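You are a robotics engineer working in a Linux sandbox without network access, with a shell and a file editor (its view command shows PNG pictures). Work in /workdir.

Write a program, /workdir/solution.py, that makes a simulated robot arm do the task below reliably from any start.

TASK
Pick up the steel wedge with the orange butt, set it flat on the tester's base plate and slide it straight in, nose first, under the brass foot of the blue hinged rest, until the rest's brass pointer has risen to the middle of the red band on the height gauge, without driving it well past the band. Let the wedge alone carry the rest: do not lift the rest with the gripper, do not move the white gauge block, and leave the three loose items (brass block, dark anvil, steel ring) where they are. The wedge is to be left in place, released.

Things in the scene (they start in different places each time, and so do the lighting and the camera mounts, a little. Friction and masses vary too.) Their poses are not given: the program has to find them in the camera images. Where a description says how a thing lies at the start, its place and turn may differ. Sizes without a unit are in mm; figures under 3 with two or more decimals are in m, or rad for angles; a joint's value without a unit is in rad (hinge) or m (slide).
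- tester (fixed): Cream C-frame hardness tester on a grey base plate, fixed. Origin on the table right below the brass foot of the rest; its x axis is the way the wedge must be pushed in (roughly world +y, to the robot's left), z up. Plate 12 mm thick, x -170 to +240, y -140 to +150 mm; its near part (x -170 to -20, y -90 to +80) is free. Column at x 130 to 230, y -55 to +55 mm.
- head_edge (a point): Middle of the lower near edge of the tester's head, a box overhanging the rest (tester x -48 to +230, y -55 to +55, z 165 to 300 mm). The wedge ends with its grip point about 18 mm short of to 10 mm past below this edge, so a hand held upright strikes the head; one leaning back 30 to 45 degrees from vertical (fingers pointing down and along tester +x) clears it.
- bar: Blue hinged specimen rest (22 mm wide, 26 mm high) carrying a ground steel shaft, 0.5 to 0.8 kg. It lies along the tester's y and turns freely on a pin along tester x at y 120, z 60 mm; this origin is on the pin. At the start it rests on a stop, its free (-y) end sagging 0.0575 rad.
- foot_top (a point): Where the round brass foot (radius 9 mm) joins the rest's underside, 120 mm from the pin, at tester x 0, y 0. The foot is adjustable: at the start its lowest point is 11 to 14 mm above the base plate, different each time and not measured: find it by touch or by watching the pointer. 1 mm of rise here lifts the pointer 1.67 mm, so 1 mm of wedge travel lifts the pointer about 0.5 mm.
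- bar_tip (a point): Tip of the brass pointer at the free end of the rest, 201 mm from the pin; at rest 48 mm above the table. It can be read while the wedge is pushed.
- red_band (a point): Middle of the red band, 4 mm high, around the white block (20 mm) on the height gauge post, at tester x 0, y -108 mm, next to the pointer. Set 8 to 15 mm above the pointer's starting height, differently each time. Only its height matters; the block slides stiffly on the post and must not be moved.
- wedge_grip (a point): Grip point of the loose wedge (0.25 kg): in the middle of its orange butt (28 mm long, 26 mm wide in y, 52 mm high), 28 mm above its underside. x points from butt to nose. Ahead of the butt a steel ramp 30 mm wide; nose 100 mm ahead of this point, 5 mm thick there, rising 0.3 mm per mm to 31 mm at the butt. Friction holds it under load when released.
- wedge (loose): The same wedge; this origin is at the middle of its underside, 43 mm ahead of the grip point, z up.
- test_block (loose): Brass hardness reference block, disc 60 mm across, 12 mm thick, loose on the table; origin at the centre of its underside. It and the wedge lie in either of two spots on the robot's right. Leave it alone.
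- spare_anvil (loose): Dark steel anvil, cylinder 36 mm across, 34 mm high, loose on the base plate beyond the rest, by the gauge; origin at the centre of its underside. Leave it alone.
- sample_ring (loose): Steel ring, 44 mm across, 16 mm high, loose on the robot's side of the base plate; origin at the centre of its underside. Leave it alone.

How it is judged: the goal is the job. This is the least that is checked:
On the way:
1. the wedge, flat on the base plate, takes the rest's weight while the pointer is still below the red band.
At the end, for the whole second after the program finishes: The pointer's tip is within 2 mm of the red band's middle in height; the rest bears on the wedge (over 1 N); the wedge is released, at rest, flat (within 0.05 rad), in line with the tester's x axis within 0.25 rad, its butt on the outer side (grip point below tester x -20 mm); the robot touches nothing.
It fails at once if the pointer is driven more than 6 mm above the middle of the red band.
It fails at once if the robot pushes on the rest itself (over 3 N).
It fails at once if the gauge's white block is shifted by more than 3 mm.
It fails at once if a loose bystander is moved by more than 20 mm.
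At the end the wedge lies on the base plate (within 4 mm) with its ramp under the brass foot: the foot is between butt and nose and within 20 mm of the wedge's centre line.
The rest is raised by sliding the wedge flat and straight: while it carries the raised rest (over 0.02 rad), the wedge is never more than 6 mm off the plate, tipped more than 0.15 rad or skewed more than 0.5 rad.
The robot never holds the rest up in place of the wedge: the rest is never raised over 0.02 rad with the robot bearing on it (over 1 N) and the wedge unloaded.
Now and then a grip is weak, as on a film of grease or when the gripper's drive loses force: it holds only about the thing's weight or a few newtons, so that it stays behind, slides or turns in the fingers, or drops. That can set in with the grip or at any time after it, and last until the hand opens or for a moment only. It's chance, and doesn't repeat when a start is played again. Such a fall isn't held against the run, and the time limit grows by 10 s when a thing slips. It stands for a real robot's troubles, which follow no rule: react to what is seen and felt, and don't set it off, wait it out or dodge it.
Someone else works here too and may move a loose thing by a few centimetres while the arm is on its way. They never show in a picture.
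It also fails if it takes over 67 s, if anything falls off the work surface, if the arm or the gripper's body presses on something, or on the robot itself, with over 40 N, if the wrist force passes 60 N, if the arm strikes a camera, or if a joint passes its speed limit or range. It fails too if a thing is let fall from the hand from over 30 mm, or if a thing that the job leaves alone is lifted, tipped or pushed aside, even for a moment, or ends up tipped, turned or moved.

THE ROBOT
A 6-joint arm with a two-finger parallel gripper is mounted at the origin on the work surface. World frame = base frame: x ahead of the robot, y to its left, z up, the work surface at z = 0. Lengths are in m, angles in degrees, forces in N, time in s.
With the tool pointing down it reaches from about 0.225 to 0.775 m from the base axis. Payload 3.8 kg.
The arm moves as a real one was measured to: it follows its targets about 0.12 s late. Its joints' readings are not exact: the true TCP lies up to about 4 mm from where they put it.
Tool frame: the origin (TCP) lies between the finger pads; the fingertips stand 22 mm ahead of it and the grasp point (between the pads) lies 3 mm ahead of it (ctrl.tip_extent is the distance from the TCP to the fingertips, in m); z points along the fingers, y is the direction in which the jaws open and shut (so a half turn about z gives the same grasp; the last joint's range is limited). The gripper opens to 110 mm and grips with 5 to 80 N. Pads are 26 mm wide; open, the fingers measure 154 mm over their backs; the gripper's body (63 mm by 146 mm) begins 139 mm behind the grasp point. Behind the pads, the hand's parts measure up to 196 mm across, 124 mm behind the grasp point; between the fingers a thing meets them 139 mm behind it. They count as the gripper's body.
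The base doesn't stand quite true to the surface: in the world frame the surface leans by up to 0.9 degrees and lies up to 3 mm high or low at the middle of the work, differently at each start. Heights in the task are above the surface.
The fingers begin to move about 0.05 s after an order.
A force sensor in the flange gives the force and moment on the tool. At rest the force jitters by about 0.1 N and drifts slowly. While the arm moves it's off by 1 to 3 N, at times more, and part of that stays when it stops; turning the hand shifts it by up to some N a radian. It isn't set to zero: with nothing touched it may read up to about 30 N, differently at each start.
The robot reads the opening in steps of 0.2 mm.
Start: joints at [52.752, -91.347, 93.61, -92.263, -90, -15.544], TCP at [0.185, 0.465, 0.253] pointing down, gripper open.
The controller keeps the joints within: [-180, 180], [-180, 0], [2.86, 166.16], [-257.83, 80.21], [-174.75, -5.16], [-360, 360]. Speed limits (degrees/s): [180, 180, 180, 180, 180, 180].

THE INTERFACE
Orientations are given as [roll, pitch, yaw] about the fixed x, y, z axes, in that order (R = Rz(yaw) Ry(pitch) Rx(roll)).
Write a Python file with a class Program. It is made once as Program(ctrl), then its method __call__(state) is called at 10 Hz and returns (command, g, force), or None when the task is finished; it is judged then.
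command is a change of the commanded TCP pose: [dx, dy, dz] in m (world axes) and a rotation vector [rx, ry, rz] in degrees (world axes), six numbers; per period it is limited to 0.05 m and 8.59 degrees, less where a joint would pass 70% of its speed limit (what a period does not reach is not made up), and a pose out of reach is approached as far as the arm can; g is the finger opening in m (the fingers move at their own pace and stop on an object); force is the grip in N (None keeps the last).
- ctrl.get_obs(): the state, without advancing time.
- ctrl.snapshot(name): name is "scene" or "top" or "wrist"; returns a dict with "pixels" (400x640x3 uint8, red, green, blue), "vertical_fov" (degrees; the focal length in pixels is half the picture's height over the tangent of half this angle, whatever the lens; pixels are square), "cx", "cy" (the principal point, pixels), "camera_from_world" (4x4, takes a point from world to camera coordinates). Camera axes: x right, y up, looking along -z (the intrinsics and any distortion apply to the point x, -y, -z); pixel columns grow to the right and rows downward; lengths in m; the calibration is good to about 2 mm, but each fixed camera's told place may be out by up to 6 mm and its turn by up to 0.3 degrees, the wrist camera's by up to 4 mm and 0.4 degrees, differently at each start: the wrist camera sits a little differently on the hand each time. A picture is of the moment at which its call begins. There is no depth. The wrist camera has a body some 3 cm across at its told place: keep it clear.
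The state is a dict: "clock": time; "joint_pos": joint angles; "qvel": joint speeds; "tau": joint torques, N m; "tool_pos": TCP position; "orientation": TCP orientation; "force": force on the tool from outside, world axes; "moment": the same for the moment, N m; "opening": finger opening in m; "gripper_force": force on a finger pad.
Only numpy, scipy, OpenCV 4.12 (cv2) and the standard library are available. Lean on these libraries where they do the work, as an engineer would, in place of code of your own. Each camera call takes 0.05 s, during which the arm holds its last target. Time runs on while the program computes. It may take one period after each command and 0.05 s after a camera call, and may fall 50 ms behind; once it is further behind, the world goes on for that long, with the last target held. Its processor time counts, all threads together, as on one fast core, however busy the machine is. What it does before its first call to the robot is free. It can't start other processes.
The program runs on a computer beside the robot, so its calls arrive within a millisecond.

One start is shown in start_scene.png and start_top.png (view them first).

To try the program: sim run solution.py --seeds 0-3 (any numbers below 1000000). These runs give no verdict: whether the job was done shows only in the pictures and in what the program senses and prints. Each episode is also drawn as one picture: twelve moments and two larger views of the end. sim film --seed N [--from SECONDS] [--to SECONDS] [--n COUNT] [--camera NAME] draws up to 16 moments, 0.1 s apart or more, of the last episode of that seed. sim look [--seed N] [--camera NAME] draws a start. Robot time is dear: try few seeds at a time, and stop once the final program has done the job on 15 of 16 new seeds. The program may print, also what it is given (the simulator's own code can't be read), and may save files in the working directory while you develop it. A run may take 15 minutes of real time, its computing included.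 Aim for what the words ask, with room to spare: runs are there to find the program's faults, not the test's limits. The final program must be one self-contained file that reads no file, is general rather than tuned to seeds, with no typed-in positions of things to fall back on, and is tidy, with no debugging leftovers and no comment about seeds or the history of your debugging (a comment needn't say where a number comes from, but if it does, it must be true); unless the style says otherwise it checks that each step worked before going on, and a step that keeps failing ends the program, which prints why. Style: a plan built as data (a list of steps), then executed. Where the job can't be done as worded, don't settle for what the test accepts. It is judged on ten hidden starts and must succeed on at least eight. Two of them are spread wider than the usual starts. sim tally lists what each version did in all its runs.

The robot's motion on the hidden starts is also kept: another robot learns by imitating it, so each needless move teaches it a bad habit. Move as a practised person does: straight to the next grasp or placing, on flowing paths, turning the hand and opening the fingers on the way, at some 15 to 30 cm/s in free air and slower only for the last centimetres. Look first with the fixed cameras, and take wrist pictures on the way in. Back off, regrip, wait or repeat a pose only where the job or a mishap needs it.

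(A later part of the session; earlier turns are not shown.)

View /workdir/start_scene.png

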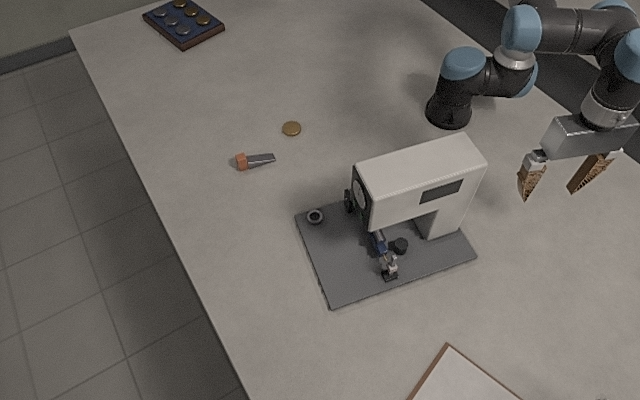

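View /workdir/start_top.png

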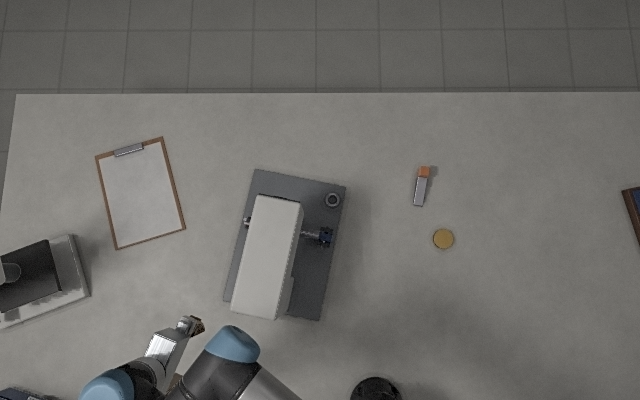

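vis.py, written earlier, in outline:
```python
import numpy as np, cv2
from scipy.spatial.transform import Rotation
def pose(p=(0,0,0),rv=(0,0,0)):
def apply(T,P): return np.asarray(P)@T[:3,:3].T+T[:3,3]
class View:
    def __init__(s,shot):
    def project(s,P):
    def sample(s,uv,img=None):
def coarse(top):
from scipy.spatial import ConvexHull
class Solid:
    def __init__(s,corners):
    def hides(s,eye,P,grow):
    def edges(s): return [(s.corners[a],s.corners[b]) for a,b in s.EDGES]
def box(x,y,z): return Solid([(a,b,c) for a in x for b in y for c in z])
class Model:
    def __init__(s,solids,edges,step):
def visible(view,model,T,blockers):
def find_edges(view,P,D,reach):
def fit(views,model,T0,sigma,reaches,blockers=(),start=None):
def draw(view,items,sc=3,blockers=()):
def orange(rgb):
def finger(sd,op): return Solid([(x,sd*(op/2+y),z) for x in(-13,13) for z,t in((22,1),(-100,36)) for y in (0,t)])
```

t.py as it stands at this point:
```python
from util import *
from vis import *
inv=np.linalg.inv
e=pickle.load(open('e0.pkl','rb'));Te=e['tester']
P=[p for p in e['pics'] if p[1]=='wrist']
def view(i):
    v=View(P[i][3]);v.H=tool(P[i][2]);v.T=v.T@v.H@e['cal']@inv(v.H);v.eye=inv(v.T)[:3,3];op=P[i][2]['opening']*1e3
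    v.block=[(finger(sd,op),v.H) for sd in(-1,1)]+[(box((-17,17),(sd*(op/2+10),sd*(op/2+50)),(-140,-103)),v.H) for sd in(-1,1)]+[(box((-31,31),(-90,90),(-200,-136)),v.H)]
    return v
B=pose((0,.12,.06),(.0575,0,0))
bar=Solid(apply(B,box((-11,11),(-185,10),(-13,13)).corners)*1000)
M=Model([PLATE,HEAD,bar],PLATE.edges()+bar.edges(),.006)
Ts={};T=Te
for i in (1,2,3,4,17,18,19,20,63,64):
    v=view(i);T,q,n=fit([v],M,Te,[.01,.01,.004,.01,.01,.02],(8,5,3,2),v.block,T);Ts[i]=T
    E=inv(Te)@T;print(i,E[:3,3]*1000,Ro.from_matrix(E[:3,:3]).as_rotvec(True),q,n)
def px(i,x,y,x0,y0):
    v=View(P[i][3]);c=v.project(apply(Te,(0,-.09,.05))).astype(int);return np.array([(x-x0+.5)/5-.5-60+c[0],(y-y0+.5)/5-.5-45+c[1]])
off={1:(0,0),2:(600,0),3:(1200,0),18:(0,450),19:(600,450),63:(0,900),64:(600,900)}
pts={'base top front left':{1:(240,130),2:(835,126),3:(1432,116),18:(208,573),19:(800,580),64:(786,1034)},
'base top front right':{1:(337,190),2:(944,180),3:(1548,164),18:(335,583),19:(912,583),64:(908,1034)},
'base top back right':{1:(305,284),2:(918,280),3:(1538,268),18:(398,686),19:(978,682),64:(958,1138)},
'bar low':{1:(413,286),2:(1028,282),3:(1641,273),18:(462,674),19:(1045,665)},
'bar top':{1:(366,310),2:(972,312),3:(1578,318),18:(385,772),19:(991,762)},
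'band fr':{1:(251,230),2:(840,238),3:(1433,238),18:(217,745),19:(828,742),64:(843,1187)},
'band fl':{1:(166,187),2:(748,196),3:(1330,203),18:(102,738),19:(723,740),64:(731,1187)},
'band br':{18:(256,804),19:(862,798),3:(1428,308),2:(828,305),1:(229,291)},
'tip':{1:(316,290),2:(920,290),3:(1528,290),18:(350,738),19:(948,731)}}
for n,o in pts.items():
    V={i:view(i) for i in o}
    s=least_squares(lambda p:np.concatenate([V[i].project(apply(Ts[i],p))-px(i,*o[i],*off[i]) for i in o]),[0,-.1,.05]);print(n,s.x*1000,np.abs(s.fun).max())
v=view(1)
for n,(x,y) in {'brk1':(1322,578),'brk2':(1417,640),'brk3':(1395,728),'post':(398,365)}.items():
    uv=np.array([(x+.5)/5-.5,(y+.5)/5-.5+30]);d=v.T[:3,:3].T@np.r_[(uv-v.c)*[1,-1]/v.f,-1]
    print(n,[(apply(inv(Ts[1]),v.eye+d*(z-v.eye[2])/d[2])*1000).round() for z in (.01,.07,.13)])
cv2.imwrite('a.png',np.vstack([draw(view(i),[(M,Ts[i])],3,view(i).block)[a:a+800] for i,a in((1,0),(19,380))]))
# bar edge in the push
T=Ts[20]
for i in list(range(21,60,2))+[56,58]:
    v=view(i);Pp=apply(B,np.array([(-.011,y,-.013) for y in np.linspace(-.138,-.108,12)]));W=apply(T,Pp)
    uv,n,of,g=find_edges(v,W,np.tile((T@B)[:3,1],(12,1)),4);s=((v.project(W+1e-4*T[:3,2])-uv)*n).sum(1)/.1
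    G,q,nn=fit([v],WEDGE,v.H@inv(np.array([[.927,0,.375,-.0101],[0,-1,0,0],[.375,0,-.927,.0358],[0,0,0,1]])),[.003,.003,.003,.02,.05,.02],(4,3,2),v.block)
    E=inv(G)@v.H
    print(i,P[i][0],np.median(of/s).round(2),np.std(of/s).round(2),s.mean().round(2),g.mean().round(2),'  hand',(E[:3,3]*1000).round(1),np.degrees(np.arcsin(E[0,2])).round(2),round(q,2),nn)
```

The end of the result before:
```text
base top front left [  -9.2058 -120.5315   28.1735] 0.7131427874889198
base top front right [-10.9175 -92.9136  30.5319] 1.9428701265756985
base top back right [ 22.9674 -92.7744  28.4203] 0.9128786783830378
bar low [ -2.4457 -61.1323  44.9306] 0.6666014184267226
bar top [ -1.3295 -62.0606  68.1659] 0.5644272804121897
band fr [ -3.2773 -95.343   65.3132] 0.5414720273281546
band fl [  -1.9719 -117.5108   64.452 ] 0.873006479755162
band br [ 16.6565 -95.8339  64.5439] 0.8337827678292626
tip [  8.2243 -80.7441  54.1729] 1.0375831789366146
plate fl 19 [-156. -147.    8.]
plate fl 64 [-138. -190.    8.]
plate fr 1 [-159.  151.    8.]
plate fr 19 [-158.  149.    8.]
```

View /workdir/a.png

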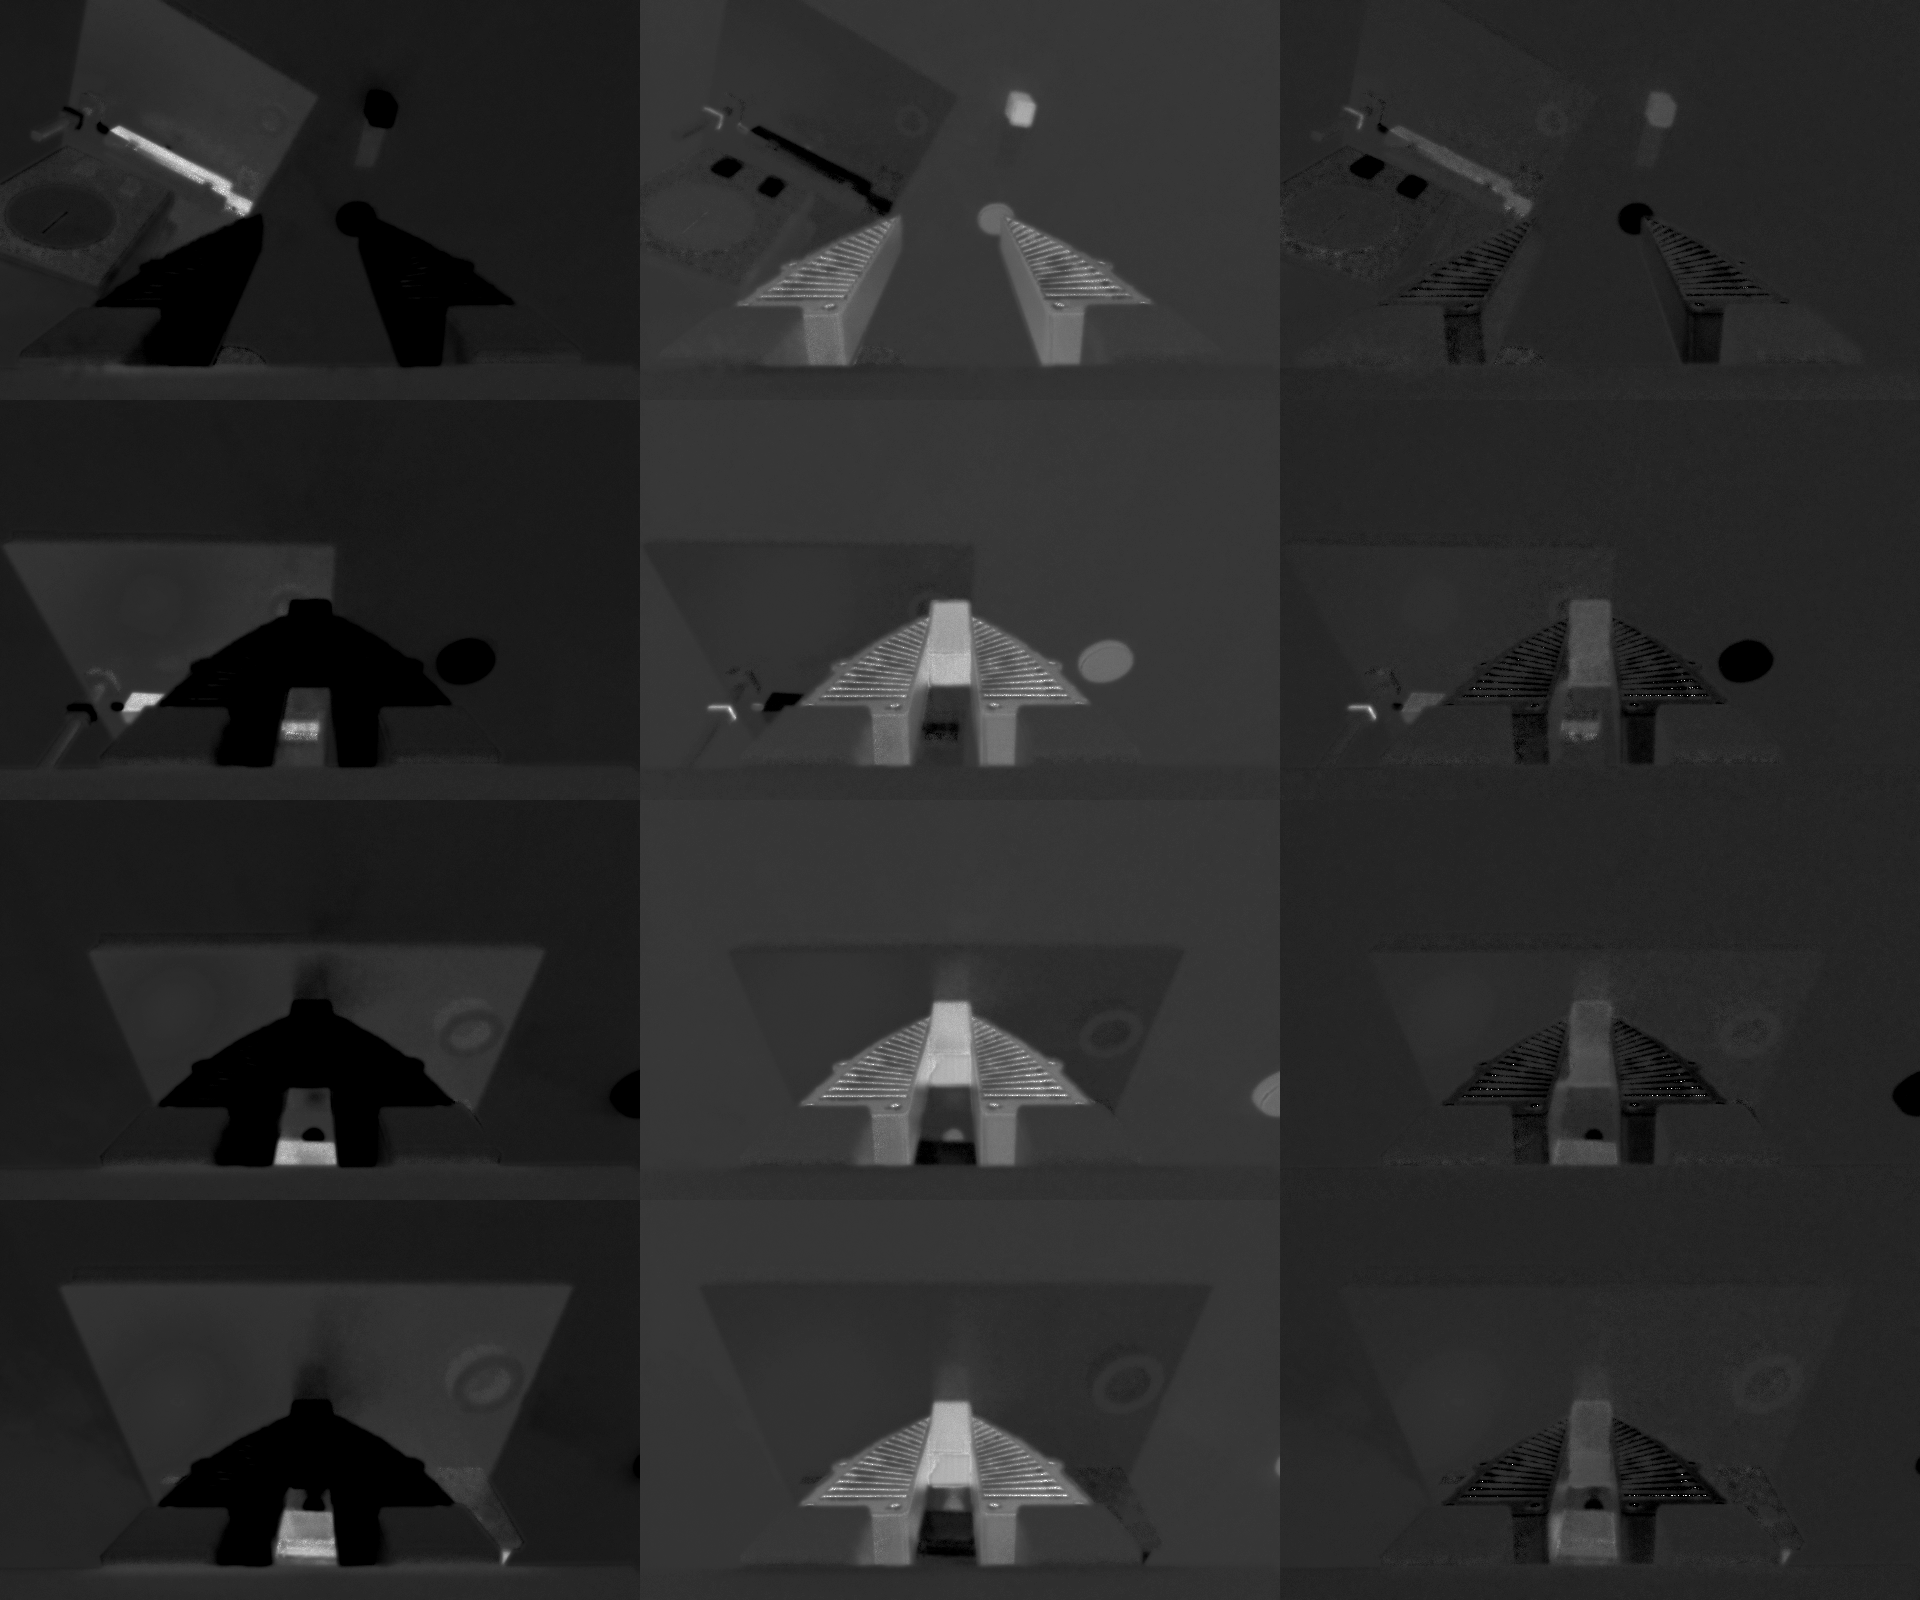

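```bash
cd /workdir; cat > t3.py <<'E'
exec(open('t.py').read().split('M=Model')[0])
def blue(v):
    r,g,b=cv2.split(v.rgb);return (b-r)/(np.median(v.rgb[::8,::8]))
def seg(a,b,inw,n): return [(np.array(a)+(np.array(b)-a)*t,np.array(b)-a,inw) for t in np.linspace(0,1,n)]
pl=seg((-170,-130,6),(-170,140,6),(1,0,0),14)+seg((-160,-140,12),(-30,-140,12),(0,1,0),10)+seg((-160,150,12),(-30,150,12),(0,-1,0),10)
br=seg((-11,-176,-13),(-11,-30,-13),(0,0,1),30)+seg((-11,-180,-9),(-11,-180,9),(0,1,0),4)
Pp=np.vstack([np.array([p[0] for p in pl])*MM,apply(B,np.array([p[0] for p in br])*MM)])
D=np.vstack([np.array([p[1] for p in pl]),np.array([p[1] for p in br])@B[:3,:3].T]);D=D/np.linalg.norm(D,axis=1,keepdims=True)
I=np.array([p[2] for p in pl+br],float)
M=Model([HEAD],[],1);M.P=Pp;M.D=D
def meas(v,T,reach):
    ok=visible(v,M,T,v.block);W=apply(T,Pp[ok]);uv=v.project(W);t=v.project(W+1e-3*D[ok]@T[:3,:3].T)-uv;t/=np.linalg.norm(t,axis=1,keepdims=True);n=t[:,::-1]*[1,-1]
    n*=np.sign(((v.project(W+1e-3*I[ok]@T[:3,:3].T)-uv)*n).sum(1))[:,None]
    k=np.arange(-reach-2,reach+2.1,.5);line=uv[:,None]+k[:,None]*n[:,None];b=blue(v)
    pr=sum(v.sample(line+o*t[:,None],b) for o in(-3,-1.5,0,1.5,3))/5
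    from scipy.ndimage import gaussian_filter1d as gf
    g=gf(pr,2,axis=1,order=1)[:,3:-3]*5;k=k[3:-3];i=g[:,1:-1].argmax(1)+1;r=np.arange(len(i));a,b,c=g[r,i-1],g[r,i],g[r,i+1]
    off=k[i]+np.clip(.25*(a-c)/np.minimum(a-2*b+c,-1e-9),-.5,.5)
    return np.flatnonzero(ok),uv+n*off[:,None],n,b
ids=[1,2,3,4,5,6,18,19,20,21,22,23,25,35,45,50]
V={i:view(i) for i in ids};x=np.r_[.009,np.zeros(7)];f0=V[1].f
def pj(v,W,x):
    q=(v.project(W)-v.c)/v.f;return v.c+v.f*(1+x[6])*q*(1+x[7]*(q**2).sum(1,keepdims=True))
for free in (1e-6,1e-6,1e-6,1):
    T=Te@pose(x[:3],x[3:6]);m={i:meas(V[i],T,8) for i in ids}
    def res(x,sep=False):
        T=Te@pose(x[:3],x[3:6]);r=[((m[i][1]-pj(V[i],apply(T,Pp[m[i][0]]),x))*m[i][2]).sum(1) for i in ids]
        return r if sep else np.r_[np.concatenate(r),x[6:]/free]
    x=least_squares(res,x,loss='cauchy',f_scale=.7,x_scale=.01).x;print(x[:3]*1000,np.degrees(x[3:6]),x[6:])
    if free==1 or 1:
      rr=res(x,True)
      if 'c' in dir(): c+=1
      else: c=0
      if c>=2:
       for i,r in zip(ids,rr):
        j=m[i][0];print(i,*['%5.2f/%4.2f g%.2f'%(np.median(r[(j>=a)&(j<b)]),np.std(r[(j>=a)&(j<b)]),np.median(m[i][3][(j>=a)&(j<b)])) if ((j>=a)&(j<b)).any() else ' '*16 for a,b in((0,14),(14,24),(24,34),(34,64),(64,68))],sep=' | ')
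E
python3 t3.py
```

```text
[10.1493 -0.3077  8.3265] [-0.5556 -2.6823 -0.3648] [-0. -0.]
[10.1356 -0.582   8.3727] [-0.5858 -2.7194 -0.4269] [-0. -0.]
[10.1833 -0.6408  8.358 ] [-0.6248 -2.7509 -0.4842] [-0. -0.]
1 | -0.53/0.37 g0.03 |  1.63/0.49 g0.03 | -0.82/0.25 g0.03 |  0.93/0.26 g0.09 |  0.15/0.20 g0.10
2 | -0.68/1.96 g0.02 |  1.55/0.61 g0.03 | -0.83/0.25 g0.03 |  0.82/0.19 g0.10 | -0.18/0.16 g0.12
3 | -0.53/2.00 g0.02 |  1.68/0.83 g0.03 | -0.65/0.32 g0.03 |  0.63/0.17 g0.10 | -0.29/0.20 g0.11
4 | -1.66/2.15 g0.02 |                  | -0.17/0.31 g0.03 |  0.32/0.18 g0.10 | -0.72/0.19 g0.12
5 | -1.83/2.74 g0.02 |                  | -0.49/1.83 g0.02 |  0.05/1.56 g0.10 | -1.06/0.20 g0.12
6 | -1.68/1.97 g0.02 |                  | -0.17/0.40 g0.02 | -0.17/0.38 g0.09 |                 
18 | -0.64/0.68 g0.02 |  3.21/0.00 g0.04 |  0.76/2.04 g0.02 |  0.27/0.05 g0.11 | -1.22/0.11 g0.11
19 | -0.63/2.16 g0.02 |  0.21/1.71 g0.04 |  0.64/0.27 g0.02 |                  |                 
20 | -0.17/3.22 g0.02 |  0.12/1.62 g0.03 |  0.70/0.34 g0.03 | -8.51/0.00 g0.11 |                 
21 | -1.43/3.62 g0.02 | -0.36/1.37 g0.03 |  0.59/1.21 g0.03 | -8.50/0.00 g0.10 |                 
22 | -1.84/2.95 g0.02 | -0.01/1.54 g0.03 |  0.62/0.99 g0.03 |  3.97/1.32 g0.05 |                 
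23 | -0.06/2.76 g0.02 | -0.01/1.55 g0.03 |  0.85/1.09 g0.03 |                  |                 
25 | -0.18/0.86 g0.02 | -0.74/1.53 g0.03 |  0.20/1.35 g0.03 |                  |                 
35 | -0.47/1.86 g0.02 | -0.44/1.77 g0.04 |  0.70/1.68 g0.03 |                  |                 
45 |  0.79/1.56 g0.02 |  0.56/2.04 g0.04 |  0.47/1.72 g0.03 |                  |                 
50 |  0.35/2.15 g0.01 |  0.45/2.08 g0.04 |  0.38/1.70 g0.03 |                  |                 
[ 8.7315 -1.1008 11.0437] [-0.4323 -2.8672 -0.4113] [-0.0087 -0.0017]
1 | -0.66/0.38 g0.03 |  0.54/0.47 g0.03 | -0.57/0.25 g0.03 |  1.03/0.27 g0.09 | -0.27/0.21 g0.10
2 | -0.71/1.33 g0.02 |  0.45/0.58 g0.03 | -0.53/0.28 g0.03 |  0.93/0.20 g0.10 | -0.59/0.17 g0.12
3 | -0.71/1.67 g0.02 |  0.62/0.78 g0.03 | -0.46/0.36 g0.03 |  0.73/0.19 g0.10 | -0.61/0.20 g0.11
4 | -1.90/2.25 g0.02 |                  | -0.01/0.33 g0.03 |  0.39/0.19 g0.10 | -1.05/0.21 g0.12
5 | -2.32/2.65 g0.02 |                  | -0.42/1.75 g0.02 |  0.07/1.58 g0.10 | -1.36/0.23 g0.12
6 | -1.76/2.30 g0.02 |                  | -0.05/0.42 g0.02 | -0.21/0.39 g0.09 |                 
18 | -0.76/0.68 g0.02 |  2.69/0.00 g0.04 |  0.18/2.01 g0.02 |  0.19/0.06 g0.11 | -1.13/0.12 g0.11
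19 | -0.79/0.93 g0.02 |  0.11/1.61 g0.04 |  0.08/0.25 g0.02 |                  |                 
20 | -0.47/3.53 g0.02 |  0.23/1.52 g0.03 |  0.26/0.37 g0.02 | -8.89/0.02 g0.11 |                 
21 | -0.73/3.53 g0.02 | -0.07/1.26 g0.03 |  0.23/1.21 g0.03 | -8.85/0.02 g0.10 |                 
22 | -1.89/2.94 g0.02 |  0.44/1.39 g0.03 |  0.40/1.02 g0.03 |  3.46/1.50 g0.05 |                 
23 | -0.04/2.77 g0.02 |  0.61/1.39 g0.03 |  0.78/1.10 g0.03 |                  |                 
25 | -0.26/0.87 g0.02 |  0.12/1.36 g0.03 |  0.41/1.33 g0.03 |                  |                 
35 | -0.44/1.92 g0.02 |  0.47/1.57 g0.04 |  0.96/1.66 g0.03 |                  |                 
45 |  0.86/1.59 g0.02 |  1.57/1.81 g0.04 |  0.86/1.69 g0.03 |                  |                 
50 |  0.58/2.13 g0.01 |  1.53/1.84 g0.04 |  0.82/1.67 g0.03 |                  |
```

```bash
cd /workdir; cat > t4.py <<'E'
exec(open('t.py').read().split('M=Model')[0])
o=[]
S=[p for p in e['pics'] if p[1]=='scene']
body=box((-31.5,31.5),(-73,73),(-210,-136))
for p in (S[0],S[-2]):
    v=View(p[3]);T,q,n=fit([View(S[0][3])],TESTER,Te,[.02,.02,.01,.005,.005,.1],(6,4,3,2))
    H=tool(p[2]);m=Model([body],body.edges(),.008)
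    c=v.project(apply(H,(0,0,-.12)))*7
    im=draw(v,[(m,T@inv(Te)@H),(Model([bar,HEAD],bar.edges(),.012),T),(TESTER,T)],7)
    x,y=int(min(c[0],3980)),int(c[1]);o.append(im[max(y-400,0):max(y-400,0)+800,x-500:x+500])
    if len(o)==1:
        c=(v.project(apply(T,(0,-.05,.05)))*7).astype(int);o.append(im[c[1]-400:c[1]+400,c[0]-500:c[0]+500])
v=view(1)
M=Model([PLATE,HEAD,bar],PLATE.edges()+bar.edges()+HEAD.edges(),.006)
o.append(draw(v,[(M,Te@pose((.011,0,-.002)))],3)[:800,:1000])
cv2.imwrite('a.png',np.vstack([np.hstack(o[:2]),np.hstack(o[2:])]))
E
python3 t4.py
```

View /workdir/a.png

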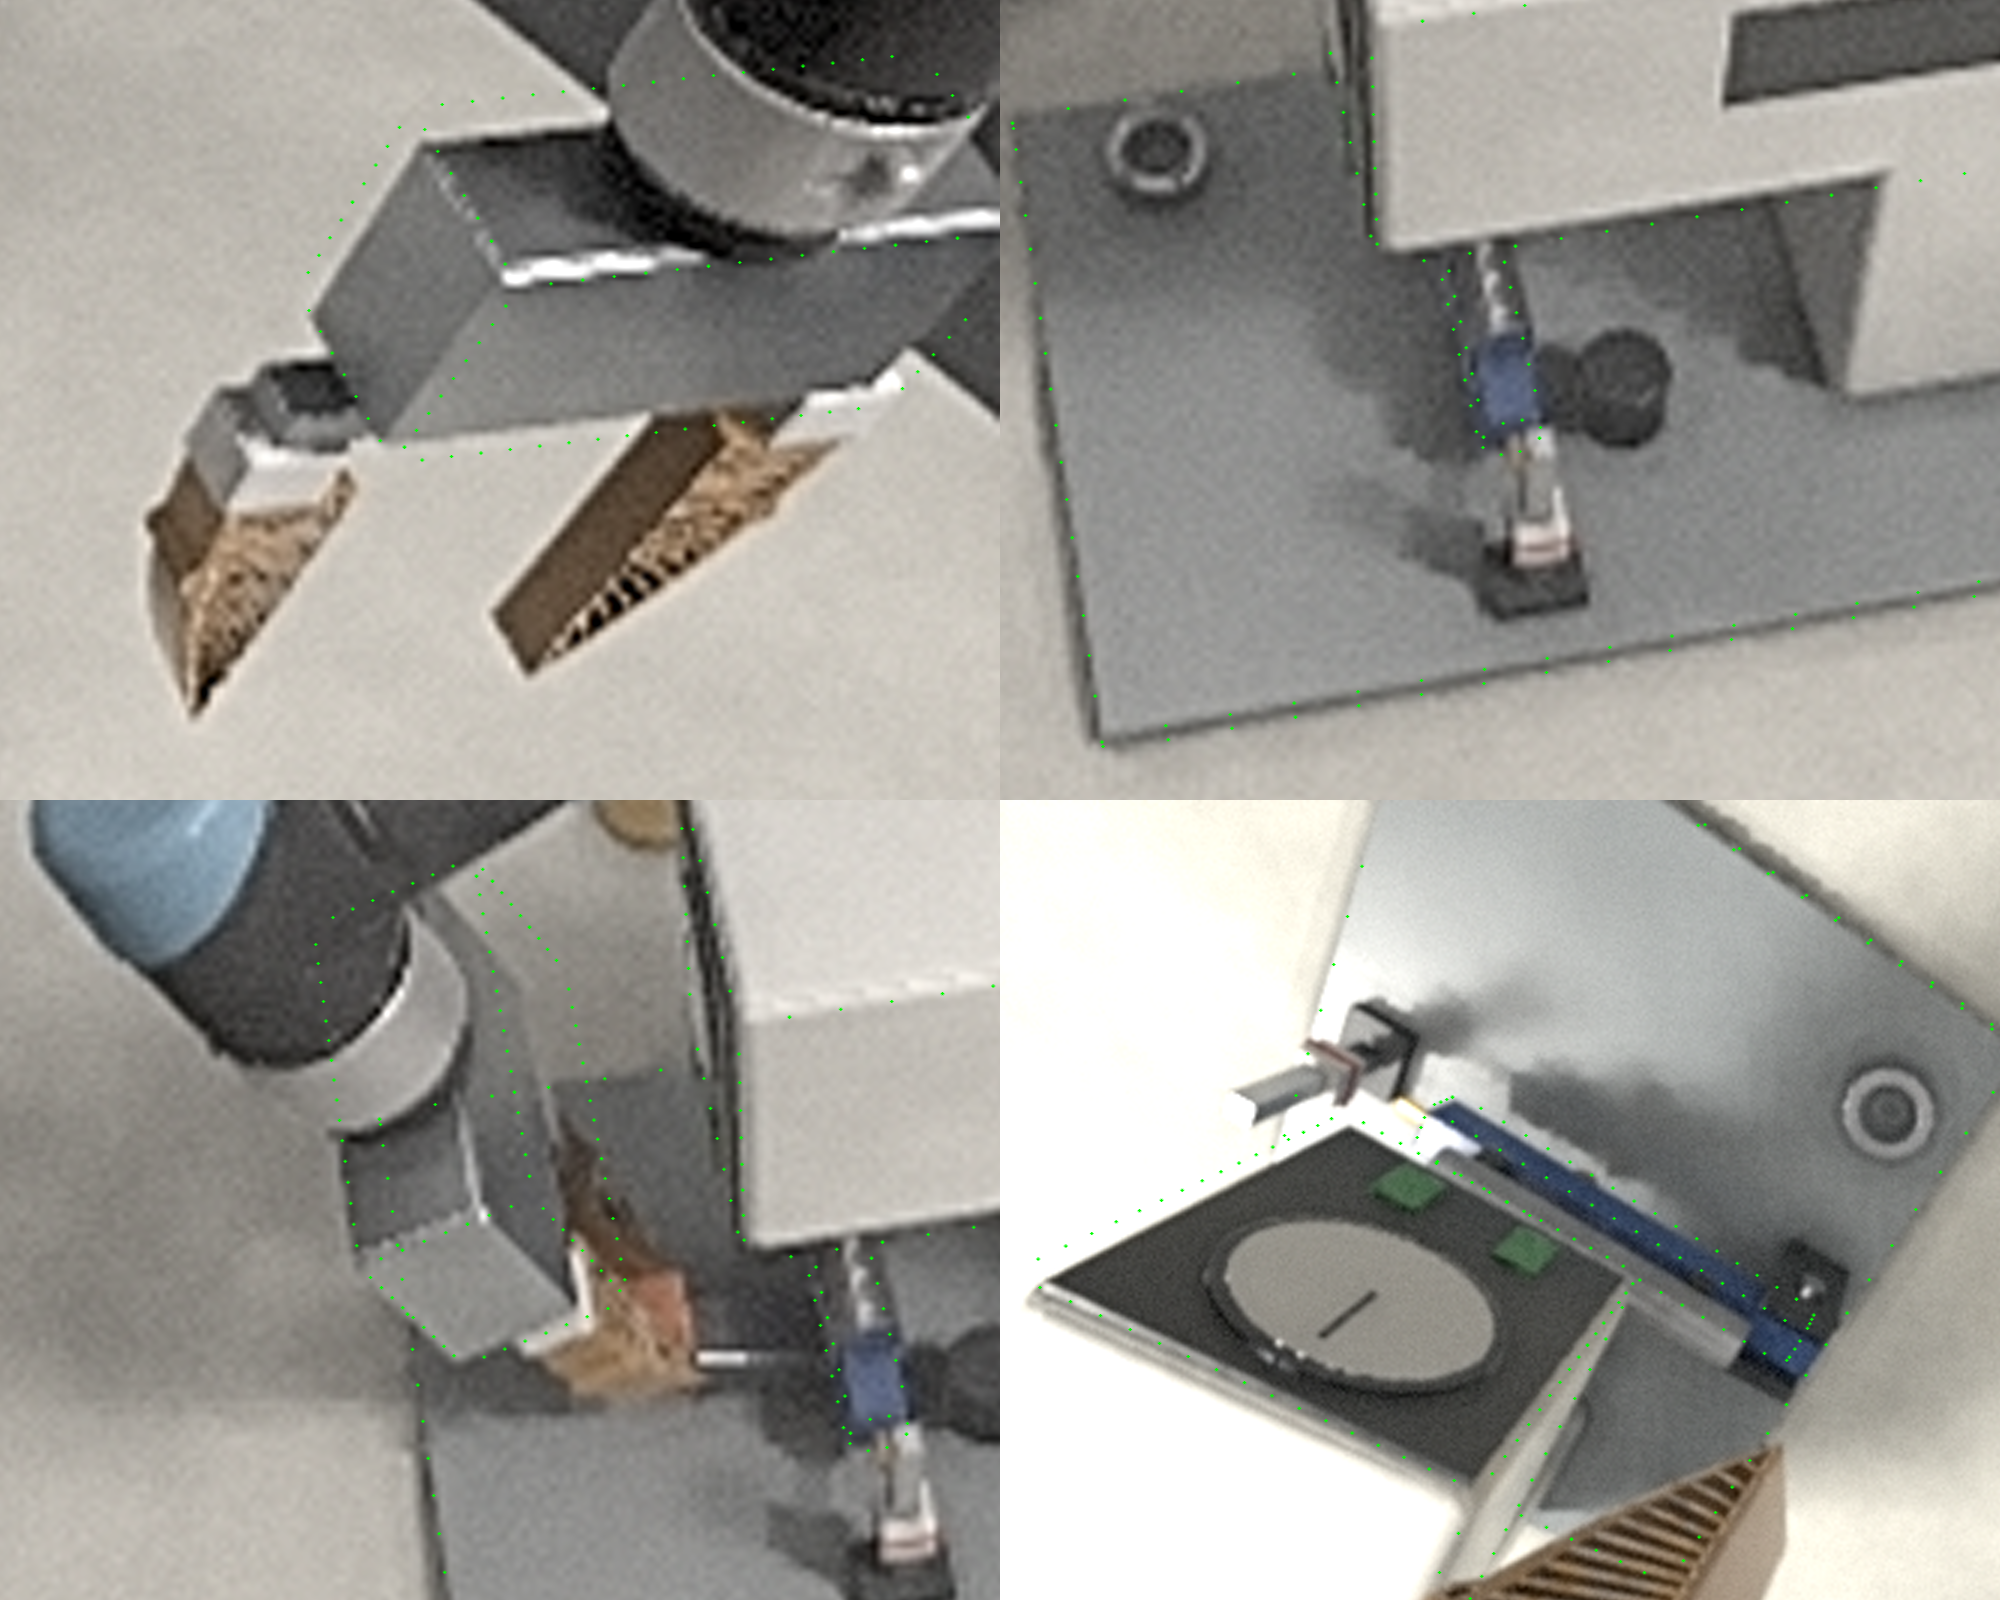

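```bash
cd /workdir; sed -i 's/(box((-31,31),(-90,90),(-200,-136)),v.H)/(box((-25,25),(-90,90),(-200,-143)),v.H)/' t.py; cat > t5.py <<'E'
exec(open('t3.py').read().split('ids=[')[0])
ids=[1,2,3,4,5,6,18,19,22,23,24,25,30,35,40,45,50,55]
V={i:view(i) for i in ids}
T=Te@pose((.010,0,.006))
m={i:meas(V[i],T,10) for i in ids}
for name,a,b,ax in (('front',0,14,(0,2)),('left',14,24,(1,2)),('right',24,34,(1,2)),('bar',34,64,(0,2))):
    def res(x,sep=False):
        d=np.zeros(3);d[list(ax)]=x[:2];r=[]
        for i in ids:
            j=m[i][0];k=(j>=a)&(j<b);Q=Pp[j[k]]+d;al=Q[:,1-ax[0]].copy()
            Q[:,ax[0]]+=x[2]*al
            r.append(((m[i][1][k]-V[i].project(apply(Te,Q)))*m[i][2][k]).sum(1))
        return r if sep else np.concatenate(r)
    x=least_squares(res,[.01*(ax[0]==0),0,0],loss='cauchy',f_scale=.7,x_scale=.01).x
    print(name,x*1000,[(i,round(float(np.median(r)),2),len(r)) for i,r in zip(ids,res(x,True)) if len(r)])
cv2.imwrite('a.png',np.vstack([draw(V[i],[(M,T)],3,V[i].block)[a:a+800] for i,a in((25,380),(19,380))]))
E
python3 t5.py
```

View /workdir/a.png

```text
front [12.5812 -5.7861  1.9677] [(1, -1.34, 9), (2, -1.42, 10), (3, -1.07, 12), (4, -1.63, 13), (5, -1.34, 12), (6, -0.4, 10), (18, -0.19, 12), (19, 0.07, 14), (22, -0.93, 14), (23, 0.38, 14), (24, 0.03, 14), (25, 0.62, 14), (30, 0.25, 14), (35, 0.08, 14), (40, 0.07, 14), (45, 0.16, 14), (50, 0.81, 14), (55, 1.87, 14)]
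left [ 0.8459  6.506  -6.2643] [(1, 0.66, 5), (2, 0.78, 7), (3, 0.94, 8), (18, 0.19, 1), (19, 0.38, 10), (22, -0.41, 10), (23, -0.52, 10), (24, -0.3, 9), (25, -0.28, 8), (30, -0.24, 8), (35, -0.28, 9), (40, -0.1, 10), (45, 0.11, 10), (50, 0.16, 10), (55, 0.19, 10)]
right [ 0.6367  0.7496 -3.4282] [(1, -0.52, 10), (2, -0.35, 10), (3, -0.16, 10), (4, 0.26, 9), (5, 0.16, 7), (6, -0.2, 4), (18, 1.5, 3), (19, 1.41, 4), (22, 0.31, 10), (23, 0.3, 10), (24, 0.26, 9), (25, -0.15, 8), (30, -0.08, 8), (35, -0.13, 9), (40, 0.06, 10), (45, -0.04, 10), (50, -0.28, 10), (55, -0.05, 10)]
bar [10.9582  5.6287 -7.5522] [(1, -0.02, 30), (2, 0.01, 30), (3, 0.01, 30), (4, -0.03, 30), (5, 0.0, 30), (6, 0.01, 24), (18, 0.47, 5), (22, 4.14, 8), (23, 0.26, 8), (24, 0.11, 9), (25, 0.26, 5), (30, -0.0, 9), (35, 0.16, 9), (40, 0.1, 7), (45, -0.12, 7), (50, 0.09, 7), (55, -0.13, 6)]
```

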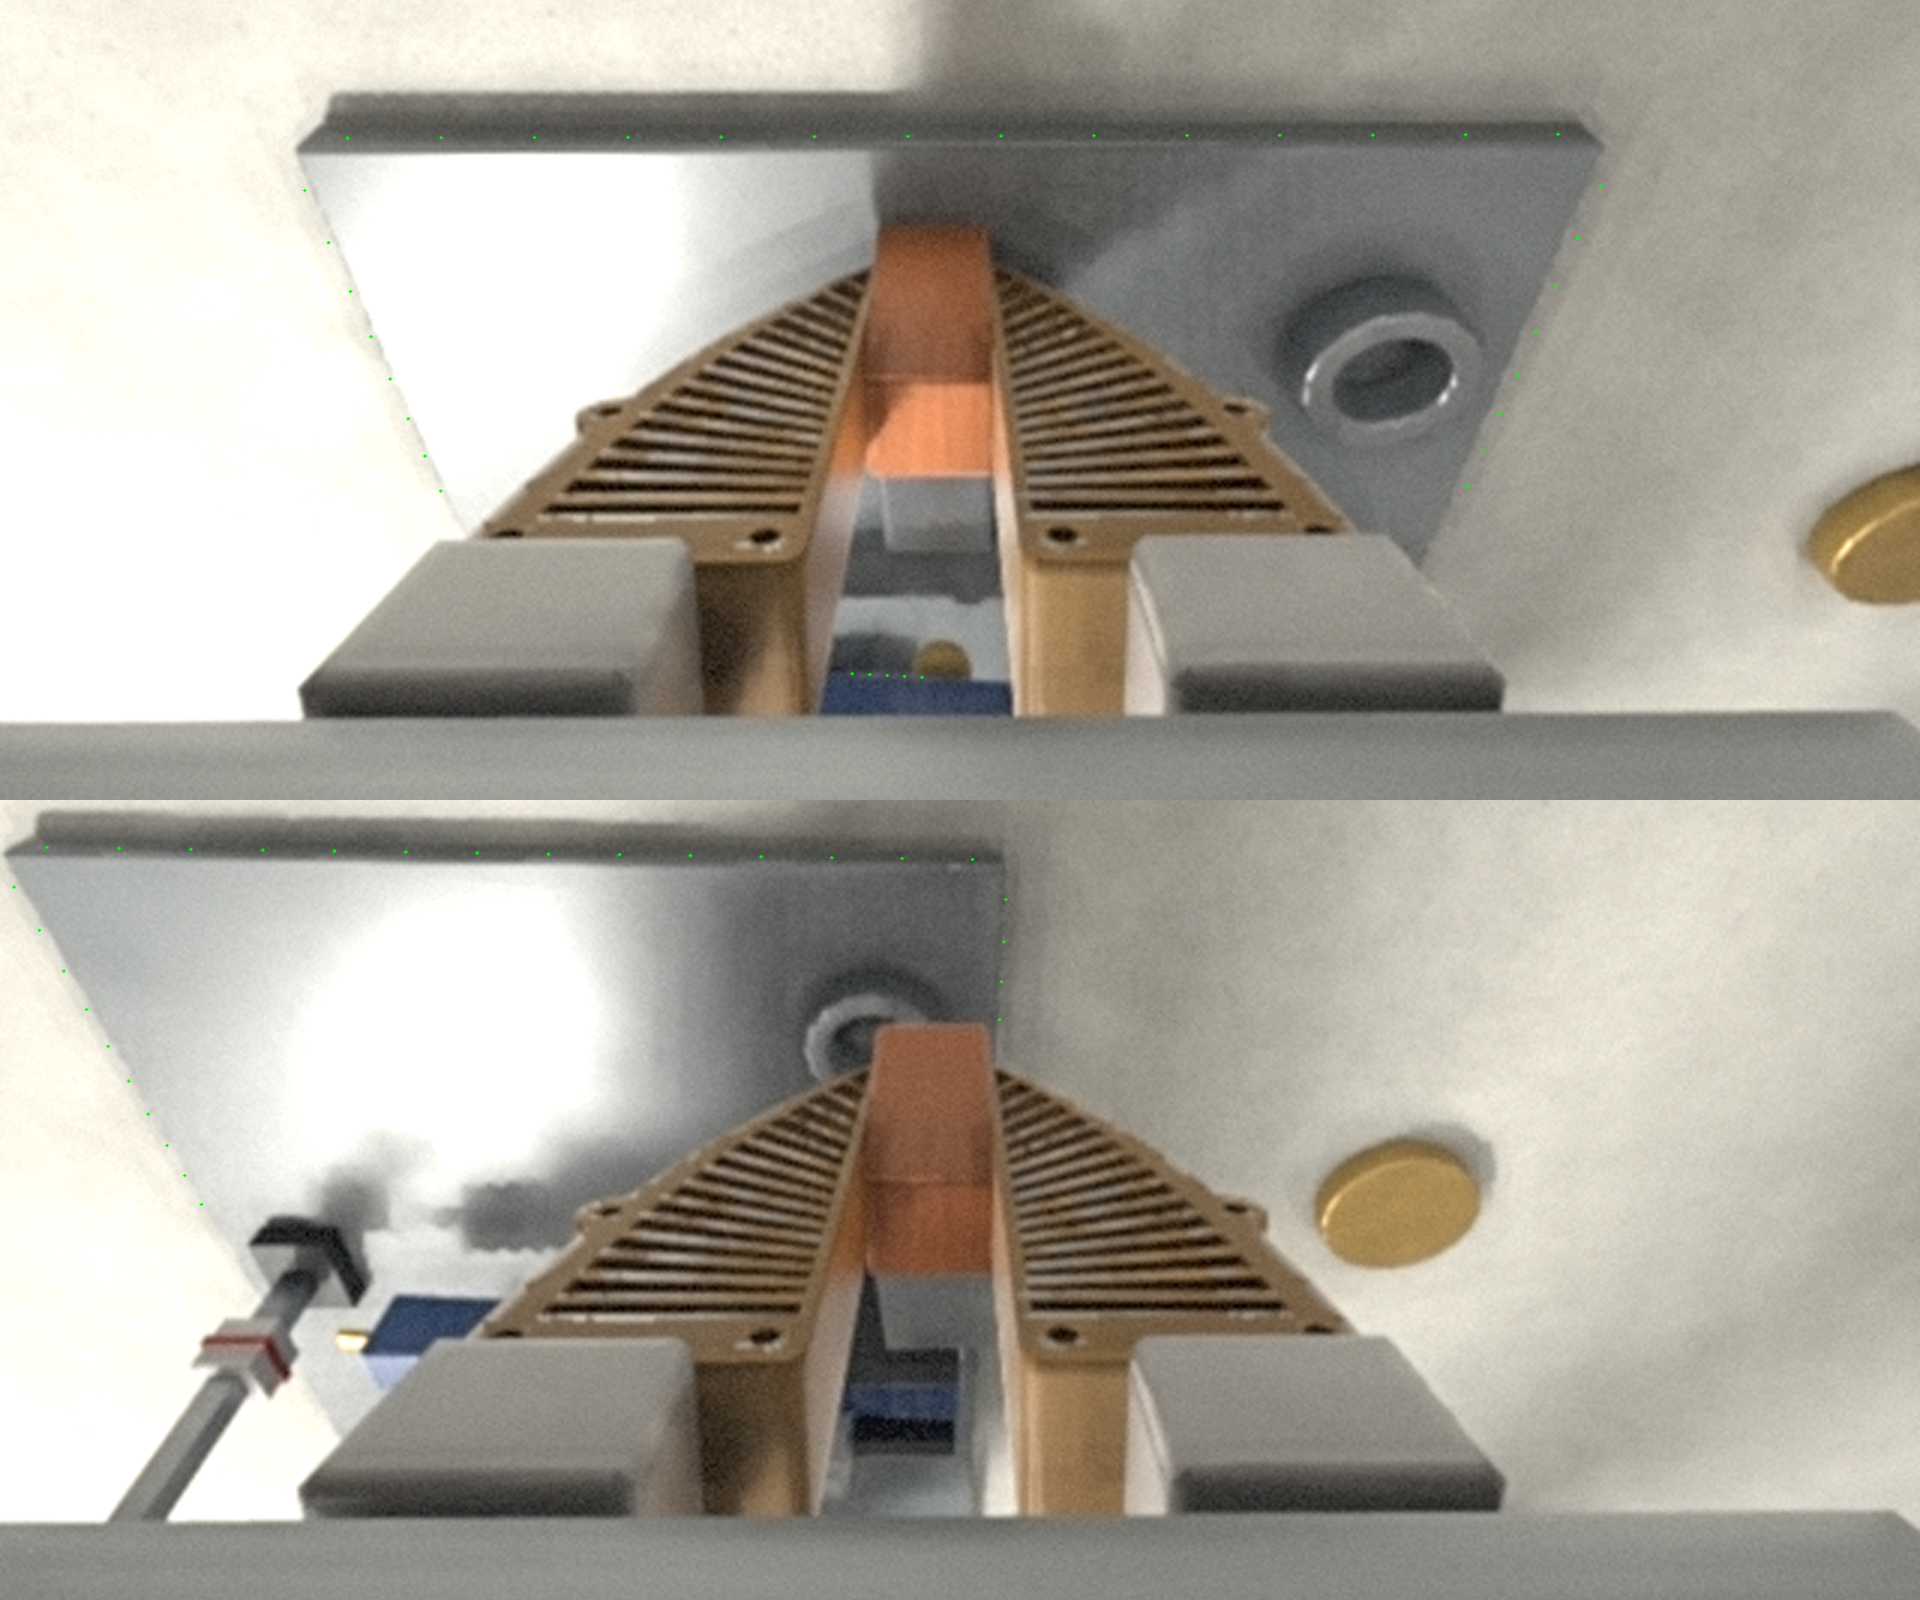

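```bash
cd /workdir; cat > t6.py <<'E'
exec(open('t.py').read().split('M=Model')[0])
import vis
def fitm(ids,M,T0,sig):
    vs=[view(i) for i in ids];ov=vis.visible
    vis.visible=lambda v,m,T,b:ov(v,m,T,v.block)
    r=fit(vs,M,T0,sig,(5,3,2,2,2));vis.visible=ov;return r
W=e['wedge']@pose((-.003,0,.003));sig=[.01,.01,.01,.005,.005,.1]
for b in (0,.4,.8):
    Bu=box((-14+b,14-b),(-13+b,13-b),(0,52-b));Ra=Solid([(x,y,z) for x,h in((14-b,30.8),(100,5)) for y in(-15,15) for z in(0,h)])
    M=Model([Bu,Ra],Bu.edges()+Ra.edges(),.004)
    T,q,n=fitm(range(1,12),M,W,sig);print(b,'joint',apply(inv(Te),T[:3,3])*1000,q,[round(fitm([i],M,T,sig)[0][2,3]*1000,1) for i in range(1,12)])
    H=tool(P[57][2]);W2=H@inv(tool(P[11][2]))@T
    T,q,n=fitm(range(57,65),M,W2,sig);print(b,'joint',apply(inv(Te),T[:3,3])*1000,q,[round(fitm([i],M,T,sig)[0][2,3]*1000,1) for i in range(57,65)])
    if b==0:T0=T;M0=M;T1=fitm(range(1,12),M,W,sig)[0]
o=[]
for i,T in((5,T1),(11,T1),(57,T0),(64,T0)):
    v=view(i);c=(v.project(apply(T,(.02,0,.03)))*8).astype(int);o.append(draw(v,[(M0,T)],8,v.block)[c[1]-500:c[1]+500,c[0]-250:c[0]+250])
cv2.imwrite('a.png',np.hstack(o))
E
python3 t6.py
```

View /workdir/a.png

```text
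0 joint [-189.6065  226.6343    0.32  ] 0.7096754312515259 [np.float64(-5.0), np.float64(-3.2), np.float64(-5.3), np.float64(-4.5), np.float64(-2.7), np.float64(-2.8), np.float64(-5.9), np.float64(-5.6), np.float64(-2.0), np.float64(-2.7), np.float64(-2.2)]
0 joint [-61.8524   0.0902  13.5819] 0.8258287310600281 [np.float64(14.8), np.float64(15.5), np.float64(13.8), np.float64(11.6), np.float64(12.0), np.float64(2.7), np.float64(9.7), np.float64(9.3)]
0.4 joint [-190.2227  226.5397    1.568 ] 0.750167191028595 [np.float64(-0.7), np.float64(0.6), np.float64(0.1), np.float64(-0.5), np.float64(1.3), np.float64(0.8), np.float64(-2.2), np.float64(-2.5), np.float64(-0.5), np.float64(0.2), np.float64(-1.7)]
0.4 joint [-63.7481   0.2592  15.591 ] 0.8088063597679138 [np.float64(16.7), np.float64(17.2), np.float64(16.0), np.float64(15.5), np.float64(16.5), np.float64(14.8), np.float64(15.4), np.float64(14.6)]
0.8 joint [-190.694   226.7855    2.3508] 0.7672232985496521 [np.float64(2.7), np.float64(5.6), np.float64(4.2), np.float64(3.7), np.float64(4.6), np.float64(0.5), np.float64(0.7), np.float64(1.3), np.float64(2.9), np.float64(2.5), np.float64(2.0)]
0.8 joint [-65.5748   0.3598  17.6023] 0.7564883232116699 [np.float64(20.8), np.float64(21.0), np.float64(19.1), np.float64(18.5), np.float64(20.1), np.float64(20.6), np.float64(20.7), np.float64(19.7)]
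```

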